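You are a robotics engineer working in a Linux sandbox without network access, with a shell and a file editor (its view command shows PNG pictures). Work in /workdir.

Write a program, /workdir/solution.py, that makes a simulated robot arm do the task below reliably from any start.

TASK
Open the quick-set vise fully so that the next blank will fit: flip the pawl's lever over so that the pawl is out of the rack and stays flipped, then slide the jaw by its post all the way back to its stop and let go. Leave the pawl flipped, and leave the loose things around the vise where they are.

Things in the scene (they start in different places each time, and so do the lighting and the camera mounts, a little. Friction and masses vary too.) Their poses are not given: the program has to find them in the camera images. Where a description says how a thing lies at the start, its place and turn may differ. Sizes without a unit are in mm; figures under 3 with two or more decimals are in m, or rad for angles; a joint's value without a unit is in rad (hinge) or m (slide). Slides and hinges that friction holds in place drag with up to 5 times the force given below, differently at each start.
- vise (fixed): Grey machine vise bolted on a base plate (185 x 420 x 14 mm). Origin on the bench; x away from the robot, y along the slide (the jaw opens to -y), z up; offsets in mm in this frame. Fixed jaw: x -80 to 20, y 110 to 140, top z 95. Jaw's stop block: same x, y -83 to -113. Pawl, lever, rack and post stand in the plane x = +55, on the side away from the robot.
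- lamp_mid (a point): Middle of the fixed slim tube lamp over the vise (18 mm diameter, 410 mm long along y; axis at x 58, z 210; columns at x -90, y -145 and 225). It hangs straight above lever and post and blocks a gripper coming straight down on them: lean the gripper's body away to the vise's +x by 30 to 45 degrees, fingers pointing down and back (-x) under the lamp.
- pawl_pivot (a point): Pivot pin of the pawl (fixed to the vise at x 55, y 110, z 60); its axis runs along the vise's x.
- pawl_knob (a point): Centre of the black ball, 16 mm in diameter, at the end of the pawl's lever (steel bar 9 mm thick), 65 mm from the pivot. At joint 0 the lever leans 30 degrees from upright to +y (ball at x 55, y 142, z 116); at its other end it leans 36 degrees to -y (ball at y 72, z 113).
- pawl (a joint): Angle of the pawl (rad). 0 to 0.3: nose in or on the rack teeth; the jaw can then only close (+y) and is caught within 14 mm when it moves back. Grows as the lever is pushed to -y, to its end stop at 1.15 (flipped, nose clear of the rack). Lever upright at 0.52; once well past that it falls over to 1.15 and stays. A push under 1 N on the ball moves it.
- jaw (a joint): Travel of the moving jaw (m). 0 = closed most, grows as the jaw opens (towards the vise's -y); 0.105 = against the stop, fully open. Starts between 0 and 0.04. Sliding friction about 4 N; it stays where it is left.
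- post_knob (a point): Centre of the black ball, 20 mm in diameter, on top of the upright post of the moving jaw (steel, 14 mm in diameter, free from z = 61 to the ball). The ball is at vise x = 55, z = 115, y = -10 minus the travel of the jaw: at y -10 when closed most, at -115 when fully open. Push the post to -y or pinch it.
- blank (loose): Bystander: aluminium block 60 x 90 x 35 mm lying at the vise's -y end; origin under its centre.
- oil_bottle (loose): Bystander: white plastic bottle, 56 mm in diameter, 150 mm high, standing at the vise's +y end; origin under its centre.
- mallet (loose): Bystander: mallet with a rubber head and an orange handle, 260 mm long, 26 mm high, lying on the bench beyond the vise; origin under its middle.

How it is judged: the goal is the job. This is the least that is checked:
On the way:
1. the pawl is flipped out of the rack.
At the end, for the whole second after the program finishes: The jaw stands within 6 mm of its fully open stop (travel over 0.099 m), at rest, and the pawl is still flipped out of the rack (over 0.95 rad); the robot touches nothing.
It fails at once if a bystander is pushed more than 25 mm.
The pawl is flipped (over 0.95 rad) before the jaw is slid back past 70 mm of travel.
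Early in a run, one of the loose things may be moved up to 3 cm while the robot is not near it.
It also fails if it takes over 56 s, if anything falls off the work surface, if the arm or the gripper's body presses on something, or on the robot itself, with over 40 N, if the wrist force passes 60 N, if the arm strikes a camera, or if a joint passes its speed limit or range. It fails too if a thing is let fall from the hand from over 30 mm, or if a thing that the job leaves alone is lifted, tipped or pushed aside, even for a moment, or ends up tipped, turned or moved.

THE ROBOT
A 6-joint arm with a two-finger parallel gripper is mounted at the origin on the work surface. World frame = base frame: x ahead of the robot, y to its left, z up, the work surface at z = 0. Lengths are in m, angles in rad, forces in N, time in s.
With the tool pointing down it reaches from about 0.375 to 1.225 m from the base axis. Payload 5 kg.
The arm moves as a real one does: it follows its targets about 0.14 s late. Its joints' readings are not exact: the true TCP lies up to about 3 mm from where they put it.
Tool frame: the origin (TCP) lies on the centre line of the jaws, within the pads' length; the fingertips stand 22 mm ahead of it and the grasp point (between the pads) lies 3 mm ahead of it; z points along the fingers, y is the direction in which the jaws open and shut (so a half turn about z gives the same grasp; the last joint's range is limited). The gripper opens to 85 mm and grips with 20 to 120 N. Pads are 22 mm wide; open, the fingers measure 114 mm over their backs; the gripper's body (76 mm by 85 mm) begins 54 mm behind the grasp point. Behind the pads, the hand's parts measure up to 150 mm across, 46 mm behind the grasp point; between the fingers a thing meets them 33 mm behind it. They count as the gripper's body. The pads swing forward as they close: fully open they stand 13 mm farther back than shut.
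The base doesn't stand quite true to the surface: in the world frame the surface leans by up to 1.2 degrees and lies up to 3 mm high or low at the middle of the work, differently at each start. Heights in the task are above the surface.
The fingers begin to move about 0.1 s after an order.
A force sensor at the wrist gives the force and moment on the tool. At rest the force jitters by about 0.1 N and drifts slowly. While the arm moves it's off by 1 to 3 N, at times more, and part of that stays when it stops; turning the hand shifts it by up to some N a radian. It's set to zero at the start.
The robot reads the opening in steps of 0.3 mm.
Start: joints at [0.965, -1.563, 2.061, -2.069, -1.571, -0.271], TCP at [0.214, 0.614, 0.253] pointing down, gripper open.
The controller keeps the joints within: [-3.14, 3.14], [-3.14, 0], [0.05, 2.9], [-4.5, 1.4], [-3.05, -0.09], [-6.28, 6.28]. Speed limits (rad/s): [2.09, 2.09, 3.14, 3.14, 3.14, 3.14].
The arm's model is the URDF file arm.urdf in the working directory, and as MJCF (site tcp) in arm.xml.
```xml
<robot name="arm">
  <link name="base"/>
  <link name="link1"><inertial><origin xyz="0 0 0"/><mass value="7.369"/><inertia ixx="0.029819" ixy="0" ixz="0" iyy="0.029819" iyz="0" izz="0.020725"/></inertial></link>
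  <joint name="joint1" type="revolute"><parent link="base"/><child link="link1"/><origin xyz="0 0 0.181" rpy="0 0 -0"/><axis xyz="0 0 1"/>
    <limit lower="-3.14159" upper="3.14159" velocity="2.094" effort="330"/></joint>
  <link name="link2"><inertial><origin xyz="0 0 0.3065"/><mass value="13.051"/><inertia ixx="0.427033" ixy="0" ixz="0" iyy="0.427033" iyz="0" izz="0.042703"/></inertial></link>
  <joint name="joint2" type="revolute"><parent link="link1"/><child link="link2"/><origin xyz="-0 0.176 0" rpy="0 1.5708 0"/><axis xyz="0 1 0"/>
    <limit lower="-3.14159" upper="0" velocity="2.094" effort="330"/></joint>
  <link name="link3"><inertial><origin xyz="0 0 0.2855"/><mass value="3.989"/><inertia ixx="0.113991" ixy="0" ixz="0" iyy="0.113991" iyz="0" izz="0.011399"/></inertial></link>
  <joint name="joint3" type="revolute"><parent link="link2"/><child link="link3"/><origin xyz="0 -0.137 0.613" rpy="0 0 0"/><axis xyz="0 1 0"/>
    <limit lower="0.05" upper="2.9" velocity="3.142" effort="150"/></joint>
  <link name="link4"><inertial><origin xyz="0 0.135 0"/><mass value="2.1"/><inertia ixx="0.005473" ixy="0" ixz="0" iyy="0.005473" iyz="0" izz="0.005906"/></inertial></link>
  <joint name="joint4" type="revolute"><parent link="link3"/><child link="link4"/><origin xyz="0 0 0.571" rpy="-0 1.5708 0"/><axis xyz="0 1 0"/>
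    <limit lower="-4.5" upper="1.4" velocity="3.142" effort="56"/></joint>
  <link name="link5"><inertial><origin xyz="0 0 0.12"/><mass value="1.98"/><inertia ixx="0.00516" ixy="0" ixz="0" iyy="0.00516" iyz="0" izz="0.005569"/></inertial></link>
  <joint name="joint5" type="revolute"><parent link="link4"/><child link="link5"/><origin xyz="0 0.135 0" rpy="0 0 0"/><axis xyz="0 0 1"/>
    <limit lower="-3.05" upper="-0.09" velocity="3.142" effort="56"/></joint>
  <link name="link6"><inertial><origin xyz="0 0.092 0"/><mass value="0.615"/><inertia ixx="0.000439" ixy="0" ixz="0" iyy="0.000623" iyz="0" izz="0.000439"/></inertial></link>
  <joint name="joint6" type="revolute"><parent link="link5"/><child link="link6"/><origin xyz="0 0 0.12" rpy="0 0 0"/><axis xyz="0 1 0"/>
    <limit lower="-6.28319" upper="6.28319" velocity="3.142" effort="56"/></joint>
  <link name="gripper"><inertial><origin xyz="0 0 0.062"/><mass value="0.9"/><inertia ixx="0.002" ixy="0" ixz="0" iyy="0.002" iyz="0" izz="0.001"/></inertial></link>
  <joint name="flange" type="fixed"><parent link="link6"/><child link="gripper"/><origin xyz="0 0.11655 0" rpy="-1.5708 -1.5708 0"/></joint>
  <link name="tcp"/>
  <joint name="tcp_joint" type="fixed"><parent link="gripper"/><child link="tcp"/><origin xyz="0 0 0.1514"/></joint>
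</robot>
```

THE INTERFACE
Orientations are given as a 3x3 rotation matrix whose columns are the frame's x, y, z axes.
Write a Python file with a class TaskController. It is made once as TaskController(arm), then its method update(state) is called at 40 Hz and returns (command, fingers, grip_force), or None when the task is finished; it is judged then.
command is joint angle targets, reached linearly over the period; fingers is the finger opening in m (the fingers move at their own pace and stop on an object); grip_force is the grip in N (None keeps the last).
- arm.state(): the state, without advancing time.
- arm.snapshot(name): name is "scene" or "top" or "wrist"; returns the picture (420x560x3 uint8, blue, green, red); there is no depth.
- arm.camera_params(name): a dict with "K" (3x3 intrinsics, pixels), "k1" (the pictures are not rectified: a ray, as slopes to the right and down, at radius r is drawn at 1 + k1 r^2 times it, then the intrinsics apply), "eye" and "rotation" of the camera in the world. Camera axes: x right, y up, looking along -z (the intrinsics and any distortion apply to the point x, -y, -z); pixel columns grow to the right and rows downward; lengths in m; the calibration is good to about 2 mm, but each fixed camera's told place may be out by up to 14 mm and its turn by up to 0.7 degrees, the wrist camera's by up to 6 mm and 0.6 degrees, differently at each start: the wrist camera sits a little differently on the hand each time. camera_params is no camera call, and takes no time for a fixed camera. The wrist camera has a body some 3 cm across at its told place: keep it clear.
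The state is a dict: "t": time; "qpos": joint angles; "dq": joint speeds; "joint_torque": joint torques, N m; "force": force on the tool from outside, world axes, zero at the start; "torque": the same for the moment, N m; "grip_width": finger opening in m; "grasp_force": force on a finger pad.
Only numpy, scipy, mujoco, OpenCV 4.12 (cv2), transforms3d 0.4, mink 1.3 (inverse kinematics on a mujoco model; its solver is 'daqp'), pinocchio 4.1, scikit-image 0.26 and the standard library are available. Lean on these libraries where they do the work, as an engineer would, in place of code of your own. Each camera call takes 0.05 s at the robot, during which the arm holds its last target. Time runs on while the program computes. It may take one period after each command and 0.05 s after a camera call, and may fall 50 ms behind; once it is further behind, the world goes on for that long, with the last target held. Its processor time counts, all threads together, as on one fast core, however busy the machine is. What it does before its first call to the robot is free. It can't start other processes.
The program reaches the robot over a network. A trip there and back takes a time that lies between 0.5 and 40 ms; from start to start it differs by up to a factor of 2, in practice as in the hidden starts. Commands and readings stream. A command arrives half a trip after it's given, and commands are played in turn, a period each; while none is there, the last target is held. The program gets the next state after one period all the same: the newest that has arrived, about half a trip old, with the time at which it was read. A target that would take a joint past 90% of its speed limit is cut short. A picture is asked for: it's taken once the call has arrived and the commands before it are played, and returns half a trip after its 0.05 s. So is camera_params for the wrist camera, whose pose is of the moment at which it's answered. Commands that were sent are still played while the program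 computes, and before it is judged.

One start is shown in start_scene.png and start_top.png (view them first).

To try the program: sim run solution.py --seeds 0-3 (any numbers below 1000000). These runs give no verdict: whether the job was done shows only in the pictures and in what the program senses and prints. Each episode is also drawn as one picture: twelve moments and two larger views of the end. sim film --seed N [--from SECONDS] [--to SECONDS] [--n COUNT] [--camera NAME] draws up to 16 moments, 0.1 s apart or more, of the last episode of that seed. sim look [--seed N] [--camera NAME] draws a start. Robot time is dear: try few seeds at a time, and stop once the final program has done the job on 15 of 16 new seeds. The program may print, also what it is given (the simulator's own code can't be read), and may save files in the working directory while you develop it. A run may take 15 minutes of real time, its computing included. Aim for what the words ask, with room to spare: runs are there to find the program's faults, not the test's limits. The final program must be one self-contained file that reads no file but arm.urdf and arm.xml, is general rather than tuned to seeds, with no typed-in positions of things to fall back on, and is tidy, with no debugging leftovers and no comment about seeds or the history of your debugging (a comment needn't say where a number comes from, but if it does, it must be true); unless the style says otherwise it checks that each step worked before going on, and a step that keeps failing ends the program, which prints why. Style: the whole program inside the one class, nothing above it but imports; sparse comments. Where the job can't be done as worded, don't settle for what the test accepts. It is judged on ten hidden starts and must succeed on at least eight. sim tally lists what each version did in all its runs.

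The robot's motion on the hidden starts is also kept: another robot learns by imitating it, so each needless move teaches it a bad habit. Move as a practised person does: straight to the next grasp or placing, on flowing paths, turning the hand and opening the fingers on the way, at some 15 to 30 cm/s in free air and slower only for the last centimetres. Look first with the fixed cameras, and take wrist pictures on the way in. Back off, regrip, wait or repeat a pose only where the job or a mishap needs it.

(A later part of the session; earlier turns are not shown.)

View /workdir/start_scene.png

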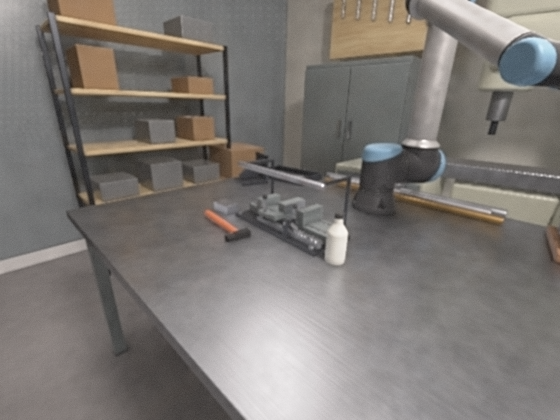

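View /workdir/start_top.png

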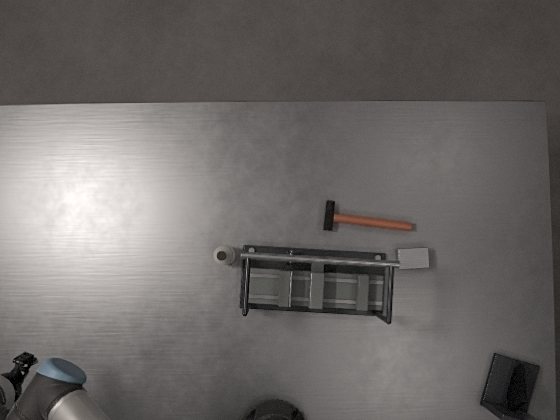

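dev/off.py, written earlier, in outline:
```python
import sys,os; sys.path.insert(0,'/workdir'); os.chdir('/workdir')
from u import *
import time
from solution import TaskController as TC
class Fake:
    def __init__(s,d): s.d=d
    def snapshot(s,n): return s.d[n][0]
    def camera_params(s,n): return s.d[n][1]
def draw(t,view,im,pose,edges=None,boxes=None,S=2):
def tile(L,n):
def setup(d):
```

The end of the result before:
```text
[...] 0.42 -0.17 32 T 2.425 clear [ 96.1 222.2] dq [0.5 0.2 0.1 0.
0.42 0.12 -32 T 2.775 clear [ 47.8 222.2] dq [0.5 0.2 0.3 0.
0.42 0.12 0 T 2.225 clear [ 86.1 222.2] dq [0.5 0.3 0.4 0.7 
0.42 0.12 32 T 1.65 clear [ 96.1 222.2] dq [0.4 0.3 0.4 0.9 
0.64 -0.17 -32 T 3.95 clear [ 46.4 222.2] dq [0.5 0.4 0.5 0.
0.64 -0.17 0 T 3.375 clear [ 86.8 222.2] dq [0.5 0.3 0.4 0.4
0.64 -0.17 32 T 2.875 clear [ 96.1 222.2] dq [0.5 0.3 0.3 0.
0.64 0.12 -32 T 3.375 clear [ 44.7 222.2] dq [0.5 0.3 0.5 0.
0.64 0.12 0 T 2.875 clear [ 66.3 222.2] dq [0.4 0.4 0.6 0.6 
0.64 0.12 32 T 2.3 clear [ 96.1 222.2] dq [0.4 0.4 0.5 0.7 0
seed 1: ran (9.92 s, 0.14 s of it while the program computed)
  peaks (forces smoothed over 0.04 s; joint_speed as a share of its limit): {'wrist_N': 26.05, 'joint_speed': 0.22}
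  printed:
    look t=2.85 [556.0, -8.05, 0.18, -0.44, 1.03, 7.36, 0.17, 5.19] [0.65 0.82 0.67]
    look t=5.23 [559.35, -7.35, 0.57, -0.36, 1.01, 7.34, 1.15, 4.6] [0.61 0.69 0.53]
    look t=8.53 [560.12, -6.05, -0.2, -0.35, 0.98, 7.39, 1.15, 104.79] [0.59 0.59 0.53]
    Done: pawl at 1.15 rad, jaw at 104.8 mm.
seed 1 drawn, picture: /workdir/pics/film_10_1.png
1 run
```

```bash
cd /workdir/dev; cat > an.py <<'E'
from off import *
n=int(sys.argv[1]);verbose=len(sys.argv)>2
ims=[]
for f in sorted(glob.glob('data/r_*'))[-n:]:
    d=pickle.load(open(f,'rb'));t=TC(None)
    v=d['looks'][min(1,len(d['looks'])-1)]['r'][0];A=t.axes(v);s,c=np.sin(t.LEAN),np.cos(t.LEAN)
    def loc(p):
        x,y,z=1000*(p-v[:3])@A;return np.array([y,22-((x-55)*s+(z-109)*c),(x-55)*c-(z-109)*s])
    T=np.array([l[0]['t'] for l in d['log']]);P=np.array([fk(l[0]['qpos'])[0] for l in d['log']]);F=np.array([l[0]['force'] for l in d['log']])@A
    L=np.array([loc(p) for p in P]);C=np.array([loc(l[1]) for l in d['log']]);V=np.r_[0,np.linalg.norm(np.diff(P,axis=0),axis=1)/np.maximum(np.diff(T),1e-3)]*1000
    if verbose:
        for i in range(len(T)):
            if T[i]>float(sys.argv[2]): print('%.3f'%T[i],C[i],L[i],'v%4.0f'%V[i],F[i],'%.1f'%(1000*d['log'][i][0]['grip_width']))
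    k=F[:,1].argmax();mid=(L[:,0]<-55)&(L[:,0]>-75)&(L[:,1]>5)
    print(f[-12:-4],'T %.1f'%T[-1],'slide',np.median(F[mid],0),'peak',F[k],'ymin %.1f'%L[:,0].min(),'max|F| before post %.1f'%np.linalg.norm(F[L[:,0]>25],axis=1).max(),'mount',1000*d['mount']['eye'],[round(l['after']['t']-l['before']['t'],3) for l in d['looks']])
    for l in d['looks'][:3]:
        view=t.make_view(l['im'],l['cam']);cv2.fillPoly(view['open'],[np.int32(t.pixels(d['mount'],t.HAND/1000))],0)
        ims.append(cv2.resize(draw(t,view,l['im'],l['r'][0])[60:780],None,fx=.6,fy=.6,interpolation=cv2.INTER_AREA))
cv2.imwrite('/tmp/c.png',tile(ims,3))
E
python3 an.py 1 2.5
```

View /workdir/pics/film_10_1.png

View /tmp/c.png

```text
2.525 [ 254.9 -179.9  -30.7] [ 302.  -171.7  -55.2] v 291 [-0.3  2.   2.1] 0.0
2.550 [ 248.6 -179.6  -27.9] [ 295.9 -173.4  -51.7] v 291 [ 0.3  1.1 -0.9] 0.0
2.575 [ 242.6 -179.   -25.3] [ 289.7 -175.   -48.3] v 291 [ 0.9  2.1 -0.3] 0.0
2.600 [ 236.7 -178.   -23. ] [ 283.4 -176.2  -44.9] v 290 [-0.2  1.6  1.3] 0.0
2.625 [ 231.1 -176.7  -20.8] [ 277.  -177.2  -41.6] v 290 [0.9 1.  2.1] 0.0
2.650 [ 225.8 -175.2  -19. ] [ 270.7 -178.   -38.3] v 287 [1.3 0.5 1.7] 0.0
2.675 [ 220.9 -173.5  -17.3] [ 264.3 -178.4  -35.2] v 283 [ 1.4 -0.3  2.2] 0.0
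2.700 [ 216.3 -171.6  -15.9] [ 258.  -178.5  -32.3] v 277 [ 0.7 -1.6  1.6] 0.0
2.725 [ 212.2 -169.7  -14.7] [ 251.9 -178.4  -29.5] v 269 [ 1.  -2.   1.5] 0.0
2.750 [ 208.5 -167.7  -13.8] [ 245.9 -177.8  -26.9] v 262 [ 0.4 -0.7  2.3] 0.0
2.775 [ 205.2 -165.7  -12.9] [ 240.1 -177.1  -24.6] v 252 [ 0.1 -0.3  1.8] 0.0
2.800 [ 202.2 -163.8  -12.3] [ 234.6 -176.   -22.4] v 241 [ 0.2 -1.   1.9] 0.0
2.825 [ 199.6 -162.   -11.8] [ 229.3 -174.7  -20.5] v 229 [ 0.3 -0.9  0.9] 0.0
2.850 [ 197.6 -160.3  -11.3] [ 224.4 -173.2  -18.8] v 217 [ 1.  -0.9 -0. ] 0.0
3.033 [ 195.5 -158.1  -10.9] [ 202.5 -163.4  -12.4] v 135 [ 0.2 -0.8 -0.4] 0.0
3.058 [ 193.5 -155.4  -10.5] [ 201.6 -163.   -12.2] v  40 [-0.4 -0.8 -0.5] 0.0
3.083 [ 191.6 -152.2  -10. ] [ 201.  -162.6  -12.1] v  31 [-0.2  0.3 -0.2] 0.0
3.108 [ 189.7 -148.5   -9.6] [ 200.2 -162.2  -11.9] v  34 [0.4 0.4 0.4] 0.0
3.133 [ 187.8 -144.3   -9.1] [ 199.3 -161.5  -11.7] v  46 [-0.1  1.   1.4] 0.0
3.158 [ 186.1 -139.7   -8.6] [ 198.2 -160.4  -11.4] v  65 [1.1 0.2 1. ] 0.0
3.183 [ 184.5 -135.    -8.2] [ 196.8 -158.9  -11.1] v  84 [0.5 0.5 0.9] 0.0
3.208 [ 183.1 -130.2   -7.8] [ 195.3 -156.9  -10.8] v 101 [ 1.7  0.  -0.5] 0.0
3.233 [ 181.8 -125.4   -7.4] [ 193.6 -154.4  -10.4] v 120 [ 1.3  0.7 -0.1] 0.0
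3.258 [ 180.6 -120.5   -7. ] [ 192.  -151.5  -10. ] v 137 [1.3 0.8 0.3] 0.0
3.283 [ 179.4 -115.6   -6.7] [ 190.3 -148.1   -9.5] v 152 [1.2 0.6 0.2] 0.0
3.308 [ 178.4 -110.7   -6.3] [ 188.6 -144.3   -9.1] v 165 [0.1 1.  0.3] 0.0
3.333 [ 177.4 -105.8   -6. ] [ 187.  -140.3   -8.7] v 175 [-0.6  0.1 -0.7] 0.0
3.358 [ 176.5 -100.9   -5.7] [ 185.5 -136.    -8.2] v 183 [-1.5  0.   0.1] 0.0
3.383 [175.7 -96.   -5.4] [ 184.  -131.5   -7.8] v 188 [-0.2 -1.5 -0.2] 0.0
3.408 [174.9 -91.   -5.1] [ 182.7 -126.9   -7.4] v 192 [ 1.1 -0.6  0.6] 0.0
3.433 [174.  -86.1  -4.8] [ 181.4 -122.3   -7. ] v 194 [ 0.7 -0.5  1.2] 0.0
3.458 [173.3 -81.1  -4.5] [ 180.3 -117.5   -6.7] v 196 [-0.2 -0.   0.9] 0.0
3.483 [172.5 -76.2  -4.2] [ 179.2 -112.7   -6.3] v 197 [ 0.6 -0.1 -0.5] 0.0
3.508 [171.7 -71.2  -3.9] [ 178.1 -107.9   -6. ] v 199 [-1.5  0.3  0.8] 0.0
3.533 [171.  -66.3  -3.7] [ 177.2 -103.    -5.7] v 199 [-3.   0.4 -0.3] 0.0
3.558 [170.3 -61.3  -3.4] [176.2 -98.1  -5.3] v 200 [-1.  -0.1 -0.7] 0.0
3.583 [169.6 -56.3  -3.2] [175.4 -93.2  -5. ] v 200 [-0.7 -0.3 -1.6] 0.0
3.608 [168.9 -51.4  -3. ] [174.5 -88.3  -4.7] v 200 [ 0.2  0.2 -1.6] 0.0
3.633 [168.3 -46.4  -2.7] [173.7 -83.3  -4.4] v 200 [ 0.5 -0.  -1.5] 0.0
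3.658 [167.7 -41.4  -2.6] [172.9 -78.4  -4.2] v 201 [-0.2  0.2 -1.1] 0.0
3.683 [167.2 -36.4  -2.4] [172.1 -73.5  -3.9] v 201 [-0.7  0.1 -1.6] 0.0
3.708 [166.7 -31.4  -2.2] [171.4 -68.5  -3.6] v 201 [-0.1  0.1 -0.1] 0.0
3.733 [166.2 -26.4  -2.1] [170.6 -63.5  -3.4] v 201 [ 0.5  0.6 -0.5] 0.0
3.758 [165.9 -21.4  -2. ] [169.9 -58.6  -3.1] v 201 [ 1.1  0.4 -0.6] 0.0
3.783 [165.6 -16.5  -2. ] [169.3 -53.6  -2.9] v 201 [1.  1.  0.6] 0.0
3.808 [165.3 -12.1  -2. ] [168.7 -48.6  -2.7] v 201 [ 0.3 -0.4  0.2] 0.0
3.833 [164.8  -8.   -2. ] [168.1 -43.6  -2.5] v 201 [-0.2  0.3 -0.4] 0.0
3.858 [163.9  -4.3  -2. ] [167.5 -38.7  -2.3] v 201 [-0.6  0.3 -0.8] 0.0
3.883 [162.8  -1.1  -2. ] [167.1 -33.7  -2.2] v 200 [-0.7 -0.2 -0.5] 0.0
3.908 [161.5   1.6  -2. ] [166.6 -28.8  -2.1] v 197 [-1.9  0.5 -1. ] 0.0
3.933 [160.    3.9  -2. ] [166.2 -24.   -2. ] v 192 [-2.1  0.7 -3. ] 0.0
3.958 [158.3   5.8  -2. ] [165.7 -19.4  -2. ] v 184 [-1.5  0.7 -2.6] 0.0
3.983 [156.4   7.4  -2. ] [165.1 -15.1  -2. ] v 174 [-1.3  1.2 -1.1] 0.0
4.008 [154.3   8.7  -2. ] [164.4 -11.1  -2. ] v 163 [-1.2  1.4 -1.7] 0.0
4.033 [151.9   9.7  -2. ] [163.5  -7.5  -2. ] v 150 [-0.7  1.9 -1.3] 0.0
4.058 [149.3  10.4  -2. ] [162.5  -4.2  -2. ] v 137 [ 0.   1.2 -0.4] 0.0
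4.083 [146.7  10.7  -2. ] [161.2  -1.3  -2. ] v 126 [-0.7  0.6 -0.5] 0.0
4.108 [144.5  10.8  -2. ] [159.8   1.2  -2.1] v 116 [-0.2  0.8 -0.6] 0.0
4.133 [142.3  10.8  -2. ] [158.1   3.4  -2.1] v 109 [-0.4  1.1 -0.2] 0.0
4.158 [139.7  10.8  -2. ] [156.3   5.2  -2.1] v 104 [-0.2  0.8  0.1] 0.0
4.183 [136.8  10.8  -2. ] [154.2   6.7  -2.1] v 100 [-1.   0.2 -0.4] 0.0
4.208 [134.   10.8  -2. ] [152.1   7.8  -2.1] v  96 [ 0.2  0.2 -0.3] -0.0
4.233 [131.6  10.8  -2. ] [149.9   8.6  -2.1] v  93 [ 0.6  1.1 -0.2] -0.0
4.258 [129.6  10.8  -2. ] [147.7   9.3  -2.1] v  94 [-0.2 -0.1  0.2] -0.0
4.283 [128.   10.8  -2. ] [145.3   9.7  -2.1] v  96 [ 0.1  1.1 -0.3] -0.0
4.308 [126.4  10.4  -2. ] [142.9  10.1  -2. ] v 100 [ 1.1  0.4 -0.3] -0.0
4.333 [124.6   9.5  -2. ] [140.4  10.3  -2. ] v 100 [-0.4  0.1  0.9] -0.0
4.358 [122.8   8.1  -2. ] [137.9  10.4  -2. ] v  98 [ 0.9 -0.2  1.3] -0.0
4.383 [120.8   6.2  -2.1] [135.6  10.5  -2. ] v  93 [-0.   0.6  0.9] -0.0
4.408 [118.9   3.9  -2.1] [133.4  10.5  -2. ] v  87 [-0.6  0.4  1.1] -0.0
4.433 [117.1   1.5  -2.1] [131.4  10.4  -2. ] v  82 [-0.5 -0.1  0.2] -0.0
4.458 [115.4  -1.   -2.1] [129.4  10.1  -2.1] v  79 [-0.8  0.3 -0.2] -0.0
4.483 [113.8  -3.6  -2. ] [127.5   9.4  -2.1] v  82 [-0.7  0.6 -0.3] -0.0
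4.508 [112.3  -6.2  -2. ] [125.6   8.5  -2.1] v  86 [-0.7  0.8 -0.3] -0.0
4.533 [110.6  -8.8  -2. ] [123.7   7.2  -2.1] v  92 [-0.1  0.3 -0.2] -0.0
4.558 [108.7 -11.1  -2. ] [121.8   5.5  -2.1] v  99 [-0.  -0.1  0.3] -0.0
4.583 [106.6 -13.2  -2.1] [120.    3.6  -2.1] v 105 [-0.2 -0.6  0.5] -0.0
4.608 [104.2 -15.1  -2.1] [118.2   1.5  -2.1] v 110 [ 0.4 -0.2  0.5] -0.0
4.633 [101.6 -16.7  -2.1] [116.5  -0.7  -2.1] v 113 [ 1.4  0.1 -0. ] 0.0
4.658 [ 98.9 -18.1  -2.1] [114.8  -3.   -2. ] v 116 [ 0.7 -0.4 -0.2] 0.0
4.683 [ 96.1 -19.2  -2.1] [112.9  -5.3  -2. ] v 117 [ 0.4 -0.5 -0.3] 0.0
4.708 [ 93.2 -20.   -2.1] [111.   -7.6  -2. ] v 118 [ 0.8 -1.1 -0.2] 0.0
4.733 [ 90.2 -20.6  -2.1] [109.   -9.7  -2. ] v 119 [0.6 0.6 1.3] 0.0
4.758 [ 87.2 -21.   -2.1] [106.8 -11.7  -2. ] v 118 [ 0.4 -0.3  0.5] 0.0
4.783 [ 84.2 -21.2  -2.1] [104.5 -13.6  -2. ] v 118 [ 0.2 -0.1  0.1] 0.0
4.808 [ 81.2 -21.3  -2.1] [102.  -15.2  -2. ] v 118 [0.2 0.6 0.9] 0.0
4.833 [ 78.2 -21.2  -2.1] [ 99.5 -16.6  -2. ] v 118 [0.3 0.6 0.7] 0.0
4.858 [ 75.1 -21.2  -2.1] [ 96.8 -17.7  -2. ] v 117 [0.7 1.  0.6] 0.0
4.883 [ 72.1 -21.1  -2.1] [ 94.  -18.7  -2. ] v 117 [ 0.3 -0.   0.6] 0.0
4.908 [ 69.1 -20.9  -2.1] [ 91.1 -19.4  -2. ] v 118 [-0.1  0.2  0.1] 0.0
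4.933 [ 66.  -20.8  -2.1] [ 88.2 -20.   -2. ] v 118 [-0.4  0.2  0.3] 0.0
4.958 [ 63.  -20.6  -2.1] [ 85.3 -20.4  -2. ] v 118 [-1.2 -0.6  0.2] 0.0
4.983 [ 60.  -20.3  -2.1] [ 82.3 -20.6  -2. ] v 119 [-0.9 -0.6  1.4] 0.0
5.008 [ 57.  -20.1  -2.1] [ 79.4 -20.8  -2. ] v 119 [-0.6  0.2  0.8] 0.0
5.033 [ 54.  -19.8  -2.1] [ 76.4 -20.8  -2. ] v 120 [-0.6 -0.2  0.9] 0.0
5.058 [ 51.  -19.4  -2.1] [ 73.4 -20.8  -2. ] v 120 [-1.4  0.5  0.1] 0.0
5.083 [ 48.  -19.1  -2.1] [ 70.4 -20.8  -2. ] v 120 [-0.7  1.1  0.2] 0.0
5.108 [ 45.  -18.7  -2.1] [ 67.4 -20.6  -2. ] v 121 [0.1 0.4 0.3] 0.0
5.133 [ 42.1 -18.3  -2.1] [ 64.3 -20.5  -2. ] v 121 [0.6 0.2 0.5] 0.0
5.158 [ 39.7 -17.9  -2.1] [ 61.3 -20.3  -2. ] v 121 [-0.5 -0.8  0.5] 0.0
5.183 [ 37.6 -17.6  -2.1] [ 58.3 -20.   -2. ] v 121 [0.  0.1 1. ] 0.0
5.208 [ 35.9 -17.3  -2.1] [ 55.3 -19.8  -2. ] v 121 [ 0.2  0.5 -0.1] 0.0
5.233 [ 34.3 -16.9  -2.1] [ 52.3 -19.5  -2. ] v 120 [ 0.5  1.4 -0.4] 0.0
5.333 [ 32.5 -16.2  -2. ] [ 42.1 -18.2  -2. ] v 103 [-0.9 -1.2 -0. ] 0.0
5.358 [ 30.9 -15.1  -2. ] [ 40.4 -18.   -2. ] v  68 [-0.3 -1.7  0. ] 0.0
5.383 [ 29.5 -13.8  -1.9] [ 39.1 -17.8  -2. ] v  53 [-0.5 -0.5 -0.6] 0.0
5.408 [ 28.2 -12.   -1.8] [ 37.9 -17.6  -2.1] v  47 [-0.5  0.  -0.4] 0.0
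5.433 [27.1 -9.8 -1.6] [ 36.7 -17.3  -2.1] v  48 [ 0.2  0.2 -0.4] 0.0
5.458 [26.2 -7.2 -1.4] [ 35.5 -16.9  -2. ] v  53 [0.2 0.3 0.4] 0.0
5.483 [25.6 -4.2 -1.1] [ 34.2 -16.4  -2. ] v  57 [0.2 0.6 0.6] 0.0
5.508 [25.1 -1.4 -0.9] [ 32.8 -15.6  -1.9] v  63 [0.4 0.2 0.9] 0.0
5.533 [24.5  0.9 -0.7] [ 31.5 -14.5  -1.8] v  68 [0.9 0.1 1.2] 0.0
5.558 [23.5  3.  -0.6] [ 30.2 -13.1  -1.7] v  76 [ 1.6 -0.3  1.3] 0.0
5.583 [22.3  4.7 -0.4] [ 29.1 -11.3  -1.6] v  85 [0.9 0.1 0.4] 0.0
5.608 [20.8  6.2 -0.3] [28.1 -9.3 -1.4] v  90 [0.3 0.5 0.2] 0.0
5.633 [19.1  7.5 -0.2] [27.2 -7.1 -1.3] v  95 [0.7 0.8 0.5] 0.0
5.658 [17.   8.5 -0.1] [26.3 -4.9 -1.1] v  97 [ 0.4  0.1 -0.1] 0.0
5.683 [14.5  9.3 -0.1] [25.4 -2.7 -0.9] v  96 [-0.1  0.7 -0.7] 0.0
5.708 [12.3  9.7 -0. ] [24.5 -0.5 -0.8] v  93 [-0.9  0.3 -1.6] 0.0
5.733 [10.4  9.9 -0. ] [23.3  1.4 -0.7] v  90 [-0.7  1.7 -0.2] 0.0
5.758 [ 8.9 10.  -0. ] [22.   3.1 -0.6] v  87 [-0.7  1.3 -0.6] 0.0
5.783 [ 7.7 10.   0. ] [20.5  4.6 -0.4] v  85 [-0.1  1.  -0.8] 0.0
5.808 [ 6.5 10.   0. ] [18.8  5.9 -0.3] v  86 [-1.   0.3 -0.7] 0.0
5.833 [ 5. 10.  0.] [17.   7.  -0.3] v  84 [-0.3  0.3 -0.2] 0.0
5.858 [ 3.1 10.   0. ] [15.2  7.8 -0.2] v  80 [-0.3 -0.2 -0.1] 0.0
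5.883 [ 0.8 10.   0. ] [13.4  8.5 -0.2] v  74 [-0.6  0.2 -0.5] 0.0
5.908 [-1.9 10.   0. ] [11.8  8.9 -0.1] v  68 [-0.8  1.  -0.6] 0.0
5.933 [-4.8 10.   0. ] [10.2  9.3 -0.1] v  65 [-0.2  0.4 -0.3] 0.0
5.958 [-7.8 10.   0. ] [ 8.6  9.5 -0.1] v  65 [-1.   0.4 -0.7] 0.0
5.983 [-10.8  10.    0. ] [ 7.   9.6 -0. ] v  66 [ 0.8 16.8  1.5] -0.0
6.008 [-13.8  10.    0. ] [ 5.5  9.8 -0. ] v  61 [ 2.9 13.5  4. ] -0.0
6.033 [-16.8  10.    0. ] [3.5 9.8 0. ] v  77 [ 3.3 12.9  4.9] -0.0
6.058 [-19.7  10.    0. ] [1.3 9.8 0. ] v  89 [ 3.8 13.5  4.7] -0.0
6.083 [-22.7  10.    0. ] [-1.1  9.8  0. ] v  97 [ 4.6 13.4  4.1] -0.0
6.108 [-25.7  10.    0. ] [-3.7  9.8  0.1] v 103 [ 3.8 15.1  3.4] -0.0
6.133 [-28.7  10.    0. ] [-6.4  9.8  0.1] v 108 [ 4.8 14.4  3. ] -0.0
6.158 [-31.6  10.    0. ] [-9.2  9.8  0.1] v 111 [ 5.1 14.2  2.5] -0.0
6.183 [-34.6  10.    0. ] [-12.    9.8   0.1] v 113 [ 4.7 14.   3.1] -0.0
6.208 [-37.6  10.    0. ] [-14.9   9.7   0.1] v 115 [ 4.6 14.3  3.1] -0.0
6.233 [-40.6  10.    0. ] [-17.8   9.7   0.2] v 116 [ 4.8 15.   2.5] -0.0
6.258 [-43.6  10.    0. ] [-20.7   9.7   0.2] v 117 [ 5.7 14.5  3. ] -0.0
6.283 [-46.5  10.    0. ] [-23.7   9.7   0.2] v 118 [ 5.9 13.7  1.8] -0.0
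6.308 [-49.5  10.    0. ] [-26.6   9.7   0.2] v 118 [ 6.1 13.6  1. ] -0.0
6.333 [-52.5  10.    0. ] [-29.6   9.7   0.2] v 119 [ 5.9 13.7  0.3] -0.0
6.358 [-55.5  10.    0. ] [-32.6   9.7   0.2] v 119 [ 6.4 14.4  0.6] -0.0
6.383 [-58.4  10.    0. ] [-35.5   9.7   0.3] v 119 [ 6.3 14.2  0.4] -0.0
6.408 [-61.4  10.    0. ] [-38.5   9.7   0.3] v 119 [ 7.7 14.6  1.3] -0.0
6.433 [-64.4  10.    0. ] [-41.5   9.7   0.3] v 119 [ 8.2 14.4  0.6] -0.0
6.458 [-67.4  10.    0. ] [-44.5   9.7   0.3] v 119 [ 7.9 13.6 -0.9] -0.0
6.483 [-70.4  10.    0. ] [-47.4   9.7   0.3] v 119 [ 8.  13.4 -1.2] -0.0
6.508 [-73.3  10.    0. ] [-50.4   9.7   0.3] v 119 [ 8.5 13.3 -0.8] -0.0
6.533 [-76.3  10.    0. ] [-53.4   9.7   0.4] v 119 [ 8.8 14.  -1. ] -0.0
6.558 [-78.9  10.    0. ] [-56.4   9.7   0.4] v 119 [ 8.7 14.6 -0.9] -0.0
6.583 [-81.1  10.    0. ] [-59.3   9.7   0.4] v 119 [ 8.5 13.9 -0.8] -0.0
6.608 [-82.9  10.    0. ] [-62.3   9.7   0.4] v 119 [ 9.1 14.  -2.7] -0.0
6.633 [-84.4  10.    0. ] [-65.3   9.7   0.4] v 119 [10.  13.2 -1.8] -0.0
6.658 [-85.6  10.    0. ] [-68.2   9.7   0.4] v 116 [ 9.5 12.7 -2.5] -0.0
6.683 [-86.3  10.    0. ] [-71.    9.7   0.5] v 112 [ 9.  12.2 -2.6] -0.0
6.708 [-86.7  10.   -0. ] [-73.6   9.7   0.5] v 105 [ 8.9 11.2 -1.4] -0.0
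6.733 [-86.9  10.   -0. ] [-76.    9.7   0.5] v  96 [10.2 11.2 -2.1] -0.0
6.758 [-87.1  10.   -0. ] [-78.2   9.7   0.5] v  86 [11.1 12.  -2.6] -0.0
6.783 [-87.3  10.   -0. ] [-80.    9.7   0.5] v  74 [10.3 12.7 -3.7] -0.0
6.808 [-87.5  10.   -0. ] [-81.6   9.7   0.5] v  62 [11.3 12.5 -4.4] -0.0
6.833 [-87.7  10.   -0. ] [-82.8   9.7   0.5] v  50 [11.3 12.4 -4.7] -0.0
6.858 [-87.9  10.   -0. ] [-83.8   9.7   0.5] v  39 [11.9 12.7 -3.8] -0.0
6.883 [-88.1  10.   -0. ] [-84.6   9.7   0.5] v  31 [12.  12.2 -3.9] -0.0
6.908 [-88.3  10.   -0. ] [-85.2   9.7   0.5] v  24 [11.4 12.2 -4.1] -0.0
6.933 [-88.5  10.   -0. ] [-85.7   9.7   0.5] v  20 [11.5 12.5 -3.8] -0.0
6.958 [-88.7  10.   -0. ] [-86.1   9.7   0.5] v  16 [11.6 12.8 -3.6] -0.0
6.983 [-88.9  10.   -0. ] [-86.4   9.7   0.5] v  14 [12.1 12.3 -3.9] -0.0
7.008 [-89.1  10.   -0. ] [-86.7   9.7   0.5] v  12 [12.  12.3 -3.9] -0.0
7.033 [-89.3  10.   -0. ] [-87.    9.7   0.5] v  11 [12.4 12.4 -3.9] -0.0
7.058 [-89.5  10.   -0. ] [-87.2   9.7   0.5] v  10 [12.3 12.3 -4.2] -0.0
7.083 [-89.7  10.   -0. ] [-87.5   9.7   0.5] v   9 [12.1 12.3 -3.8] -0.0
7.108 [-89.9  10.   -0. ] [-87.7   9.7   0.5] v   9 [12.  12.9 -3.9] -0.0
7.133 [-90.1  10.   -0. ] [-87.9   9.7   0.5] v   9 [11.9 12.7 -3.7] -0.0
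7.158 [-90.3  10.   -0. ] [-88.1   9.7   0.5] v   9 [12.  12.8 -4.2] -0.0
7.183 [-90.5  10.   -0. ] [-88.3   9.7   0.5] v   8 [11.7 12.5 -4.4] -0.0
7.208 [-90.7  10.   -0. ] [-88.5   9.7   0.5] v   8 [11.9 12.3 -4.3] -0.0
7.233 [-90.9  10.   -0. ] [-88.7   9.7   0.5] v   8 [12.1 12.2 -4.4] -0.0
7.258 [-91.1  10.   -0. ] [-88.9   9.7   0.5] v   8 [12.  12.3 -4.3] -0.0
7.283 [-91.3  10.   -0. ] [-89.1   9.7   0.5] v   8 [12.2 12.  -4.3] -0.0
7.308 [-91.5  10.   -0. ] [-89.3   9.7   0.5] v   8 [11.9 12.3 -4. ] -0.0
7.333 [-91.7  10.   -0. ] [-89.5   9.7   0.6] v   8 [12.  12.4 -4.1] -0.0
7.358 [-91.9  10.   -0. ] [-89.7   9.7   0.6] v   8 [11.7 12.4 -3.9] -0.0
7.383 [-92.1  10.   -0. ] [-89.9   9.7   0.6] v   8 [12.  12.3 -4. ] -0.0
7.408 [-92.3  10.   -0. ] [-90.1   9.7   0.6] v   8 [12.1 12.1 -4. ] -0.0
7.433 [-92.5  10.   -0. ] [-90.4   9.7   0.6] v   8 [12.3 12.5 -4. ] -0.0
7.458 [-92.7  10.   -0. ] [-90.6   9.7   0.6] v   8 [12.3 12.4 -3.9] -0.0
7.483 [-92.9  10.   -0. ] [-90.8   9.7   0.6] v   8 [12.2 12.5 -4.2] -0.0
7.508 [-93.1  10.   -0. ] [-91.    9.7   0.6] v   8 [12.1 12.3 -4.1] -0.0
7.533 [-93.3  10.   -0. ] [-91.2   9.7   0.6] v   8 [12.1 12.5 -4.5] -0.0
7.558 [-93.5  10.   -0. ] [-91.4   9.7   0.6] v   8 [12.2 12.4 -4.4] -0.0
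7.583 [-93.7  10.   -0. ] [-91.6   9.7   0.6] v   8 [12.2 12.5 -4.3] -0.0
7.608 [-93.9  10.   -0. ] [-91.8   9.7   0.6] v   8 [12.3 12.6 -4.6] -0.0
7.633 [-94.1  10.   -0. ] [-92.    9.7   0.6] v   8 [12.4 12.5 -4.5] -0.0
7.658 [-94.3  10.   -0. ] [-92.2   9.7   0.6] v   8 [12.2 12.2 -4.2] -0.0
7.683 [-94.5  10.   -0. ] [-92.4   9.7   0.6] v   8 [13.  13.6 -4.4] -0.0
7.708 [-94.7  10.   -0. ] [-92.5   9.7   0.6] v   5 [13.8 16.7 -4.3] -0.0
7.733 [-92.4   9.7   0.6] [-92.6   9.7   0.6] v   4 [14.2 18.5 -3.7] -0.0
7.758 [-91.9   9.5   0.6] [-92.7   9.7   0.6] v   4 [14.7 20.  -3.4] -0.0
7.783 [-91.1   8.9   0.6] [-92.8   9.7   0.6] v   4 [15.  21.9 -3.3] -0.0
7.808 [-90.3   7.9   0.6] [-92.8   9.7   0.6] v   1 [14.9 22.8 -3. ] -0.0
7.833 [-89.4   6.5   0.5] [-92.5   9.6   0.7] v  11 [12.8 20.1 -2.4] -0.0
7.858 [-88.5   4.6   0.5] [-92.3   9.6   0.7] v  10 [10.6 15.5 -3. ] -0.0
7.883 [-87.7   2.3   0.5] [-92.    9.5   0.8] v  12 [ 7.6 10.1 -4.1] -0.0
7.908 [-86.8  -0.3   0.4] [-91.7   9.3   0.7] v  16 [ 2.3  4.1 -3.5] -0.0
7.933 [-85.9  -3.4   0.4] [-91.3   8.9   0.6] v  22 [-1.  -0.5 -0.3] -0.0
7.958 [-84.9  -6.8   0.3] [-90.8   8.2   0.5] v  35 [-0.2  0.2 -0.1] -0.0
7.983 [-84.  -10.7   0.3] [-90.1   7.1   0.5] v  50 [-1.  -0.1  0.3] -0.0
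8.008 [-83.1 -14.9   0.2] [-89.4   5.7   0.5] v  64 [-1.3  0.6  0. ] 0.0
8.033 [-82.1 -19.4   0.1] [-88.6   3.9   0.4] v  78 [-1.4  1.  -0.7] 0.0
8.058 [-81.1 -24.3   0. ] [-87.8   1.7   0.4] v  92 [-1.5  1.8 -0.7] 0.0
8.083 [-80.2 -29.2  -0. ] [-87.   -0.8   0.4] v 106 [-1.3  0.4 -0.3] 0.0
8.108 [-79.3 -34.2  -0.1] [-86.1  -3.7   0.4] v 121 [-0.8  0.5 -0.3] 0.0
8.133 [-78.5 -39.1  -0.2] [-85.2  -7.    0.3] v 136 [-0.2  0.2 -0.6] 0.0
8.158 [-77.7 -44.   -0.3] [-84.3 -10.6   0.3] v 150 [ 0.3 -0.5 -0.9] 0.0
8.183 [-76.9 -48.9  -0.4] [-83.4 -14.6   0.2] v 163 [-0.7  0.1 -1. ] 0.0
8.208 [-76.2 -53.6  -0.4] [-82.5 -18.8   0.2] v 173 [-0.3  1.5 -1.8] 0.0
8.233 [-75.5 -57.8  -0.5] [-81.6 -23.3   0.1] v 181 [-1.   1.  -1.1] 0.0
8.258 [-74.9 -61.7  -0.6] [-80.8 -27.9   0.1] v 187 [-0.9 -0.2 -0.3] 0.0
8.283 [-74.4 -65.3  -0.6] [-79.9 -32.6   0. ] v 191 [-1.3  1.2  0.8] 0.0
8.308 [-74.  -68.4  -0.7] [-79.1 -37.3  -0. ] v 192 [-1.3  1.5  0.6] 0.0
8.333 [-73.6 -71.2  -0.7] [-78.3 -42.   -0.1] v 190 [-0.9  0.   0.4] 0.0
8.358 [-73.2 -73.6  -0.8] [-77.5 -46.5  -0.2] v 185 [-0.7  0.4  0.1] 0.0
8.383 [-72.9 -75.7  -0.8] [-76.9 -50.9  -0.2] v 177 [-0.3  0.1  1.7] 0.0
8.408 [-72.7 -77.3  -0.8] [-76.2 -55.   -0.3] v 168 [ 1.3 -0.4  1.4] 0.0
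8.433 [-72.5 -78.6  -0.8] [-75.6 -58.9  -0.4] v 156 [0.6 0.5 0.8] 0.0
8.458 [-72.4 -79.5  -0.9] [-75.1 -62.4  -0.4] v 144 [0.6 0.3 0.1] 0.0
8.483 [-72.3 -80.   -0.9] [-74.6 -65.7  -0.5] v 130 [ 1.   0.8 -0.2] 0.0
8.508 [-72.3 -80.3  -0.9] [-74.2 -68.5  -0.5] v 117 [0.6 0.2 0.3] 0.0
8.533 [-72.3 -80.3  -0.9] [-73.8 -71.1  -0.6] v 102 [-0.3  0.5  0.5] 0.0
0394.119 T 8.5 slide [ 9.  13.2 -1.8] peak [14.9 22.8 -3. ] ymin -92.8 max|F| before post 4.0 mount [  86.2    2.2 -117.7] [0.083, 0.075, 0.075]
```

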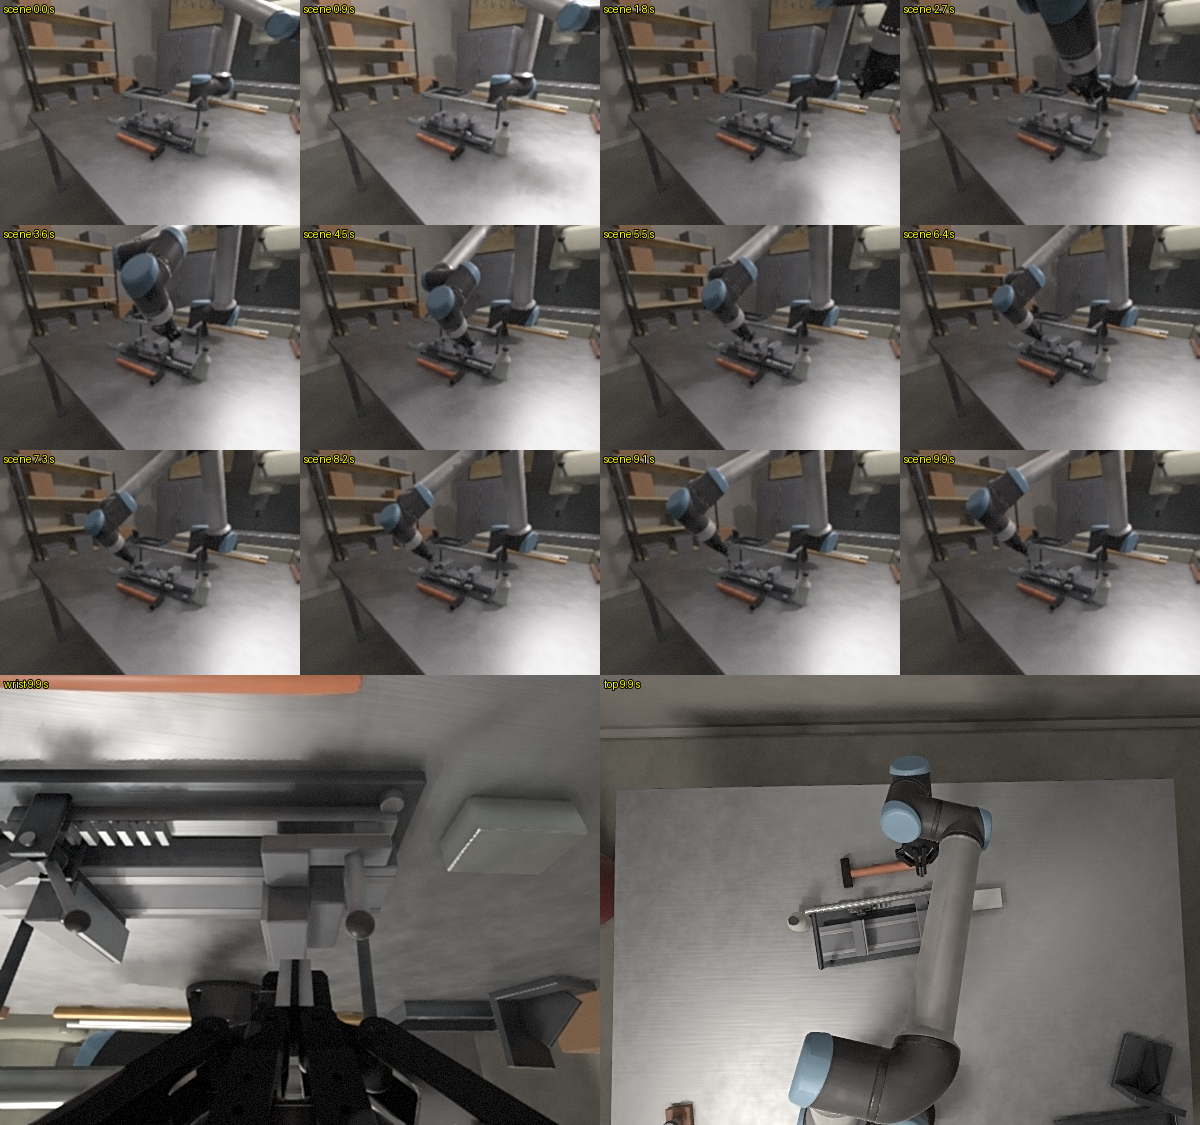

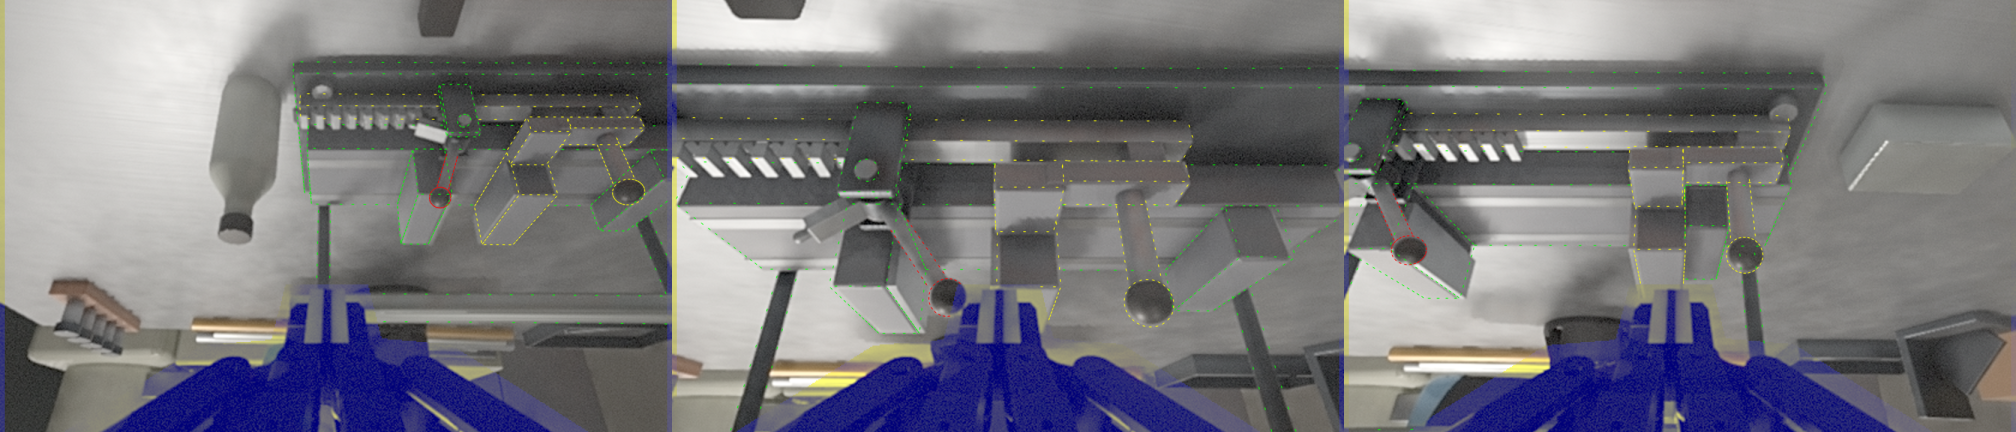

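```bash
cd /workdir; sim film --seed 1 --from 4.1 --to 6.3 --n 16 --camera wrist
```

```bash
cd /workdir/dev; cat > prof.py <<'E'
from off import *
import cProfile,pstats
d=pickle.load(open(sorted(glob.glob('data/r_*'))[-1],'rb'));t=TC(None);l=d['looks'][0]
def f():
    for _ in range(10):
        view=t.make_view(l['im'],l['cam']);t.read_vise(view,l['guess'],l['spread'])
cProfile.run('f()','/tmp/p');pstats.Stats('/tmp/p').sort_stats('cumtime').print_stats(14)
E
python3 prof.py | tail -20
```

```text
picture: /workdir/pics/part_0_1.png
```

```text
   Ordered by: cumulative time
   List reduced from 173 to 14 due to restriction <14>

   ncalls  tottime  percall  cumtime  percall filename:lineno(function)
        1    0.000    0.000    0.841    0.841 {built-in method builtins.exec}
        1    0.000    0.000    0.841    0.841 <string>:1(<module>)
        1    0.000    0.000    0.841    0.841 /workdir/dev/prof.py:4(f)
       10    0.002    0.000    0.803    0.080 /workdir/solution.py:293(read_vise)
       10    0.052    0.005    0.599    0.060 /workdir/solution.py:404(locate)
       50    0.079    0.002    0.401    0.008 /workdir/solution.py:421(refine)
      260    0.022    0.000    0.239    0.001 /workdir/solution.py:376(project)
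      550    0.167    0.000    0.194    0.000 /workdir/solution.py:352(pixels)
     2180    0.176    0.000    0.176    0.000 {method 'reduce' of 'numpy.ufunc' objects}
      290    0.070    0.000    0.154    0.001 /workdir/solution.py:361(place)
       20    0.010    0.001    0.088    0.004 /workdir/solution.py:384(visible)
      280    0.003    0.000    0.060    0.000 /workdir/solution.py:348(sample)
      280    0.057    0.000    0.057    0.000 {remap}
```

View /workdir/pics/part_0_1.png

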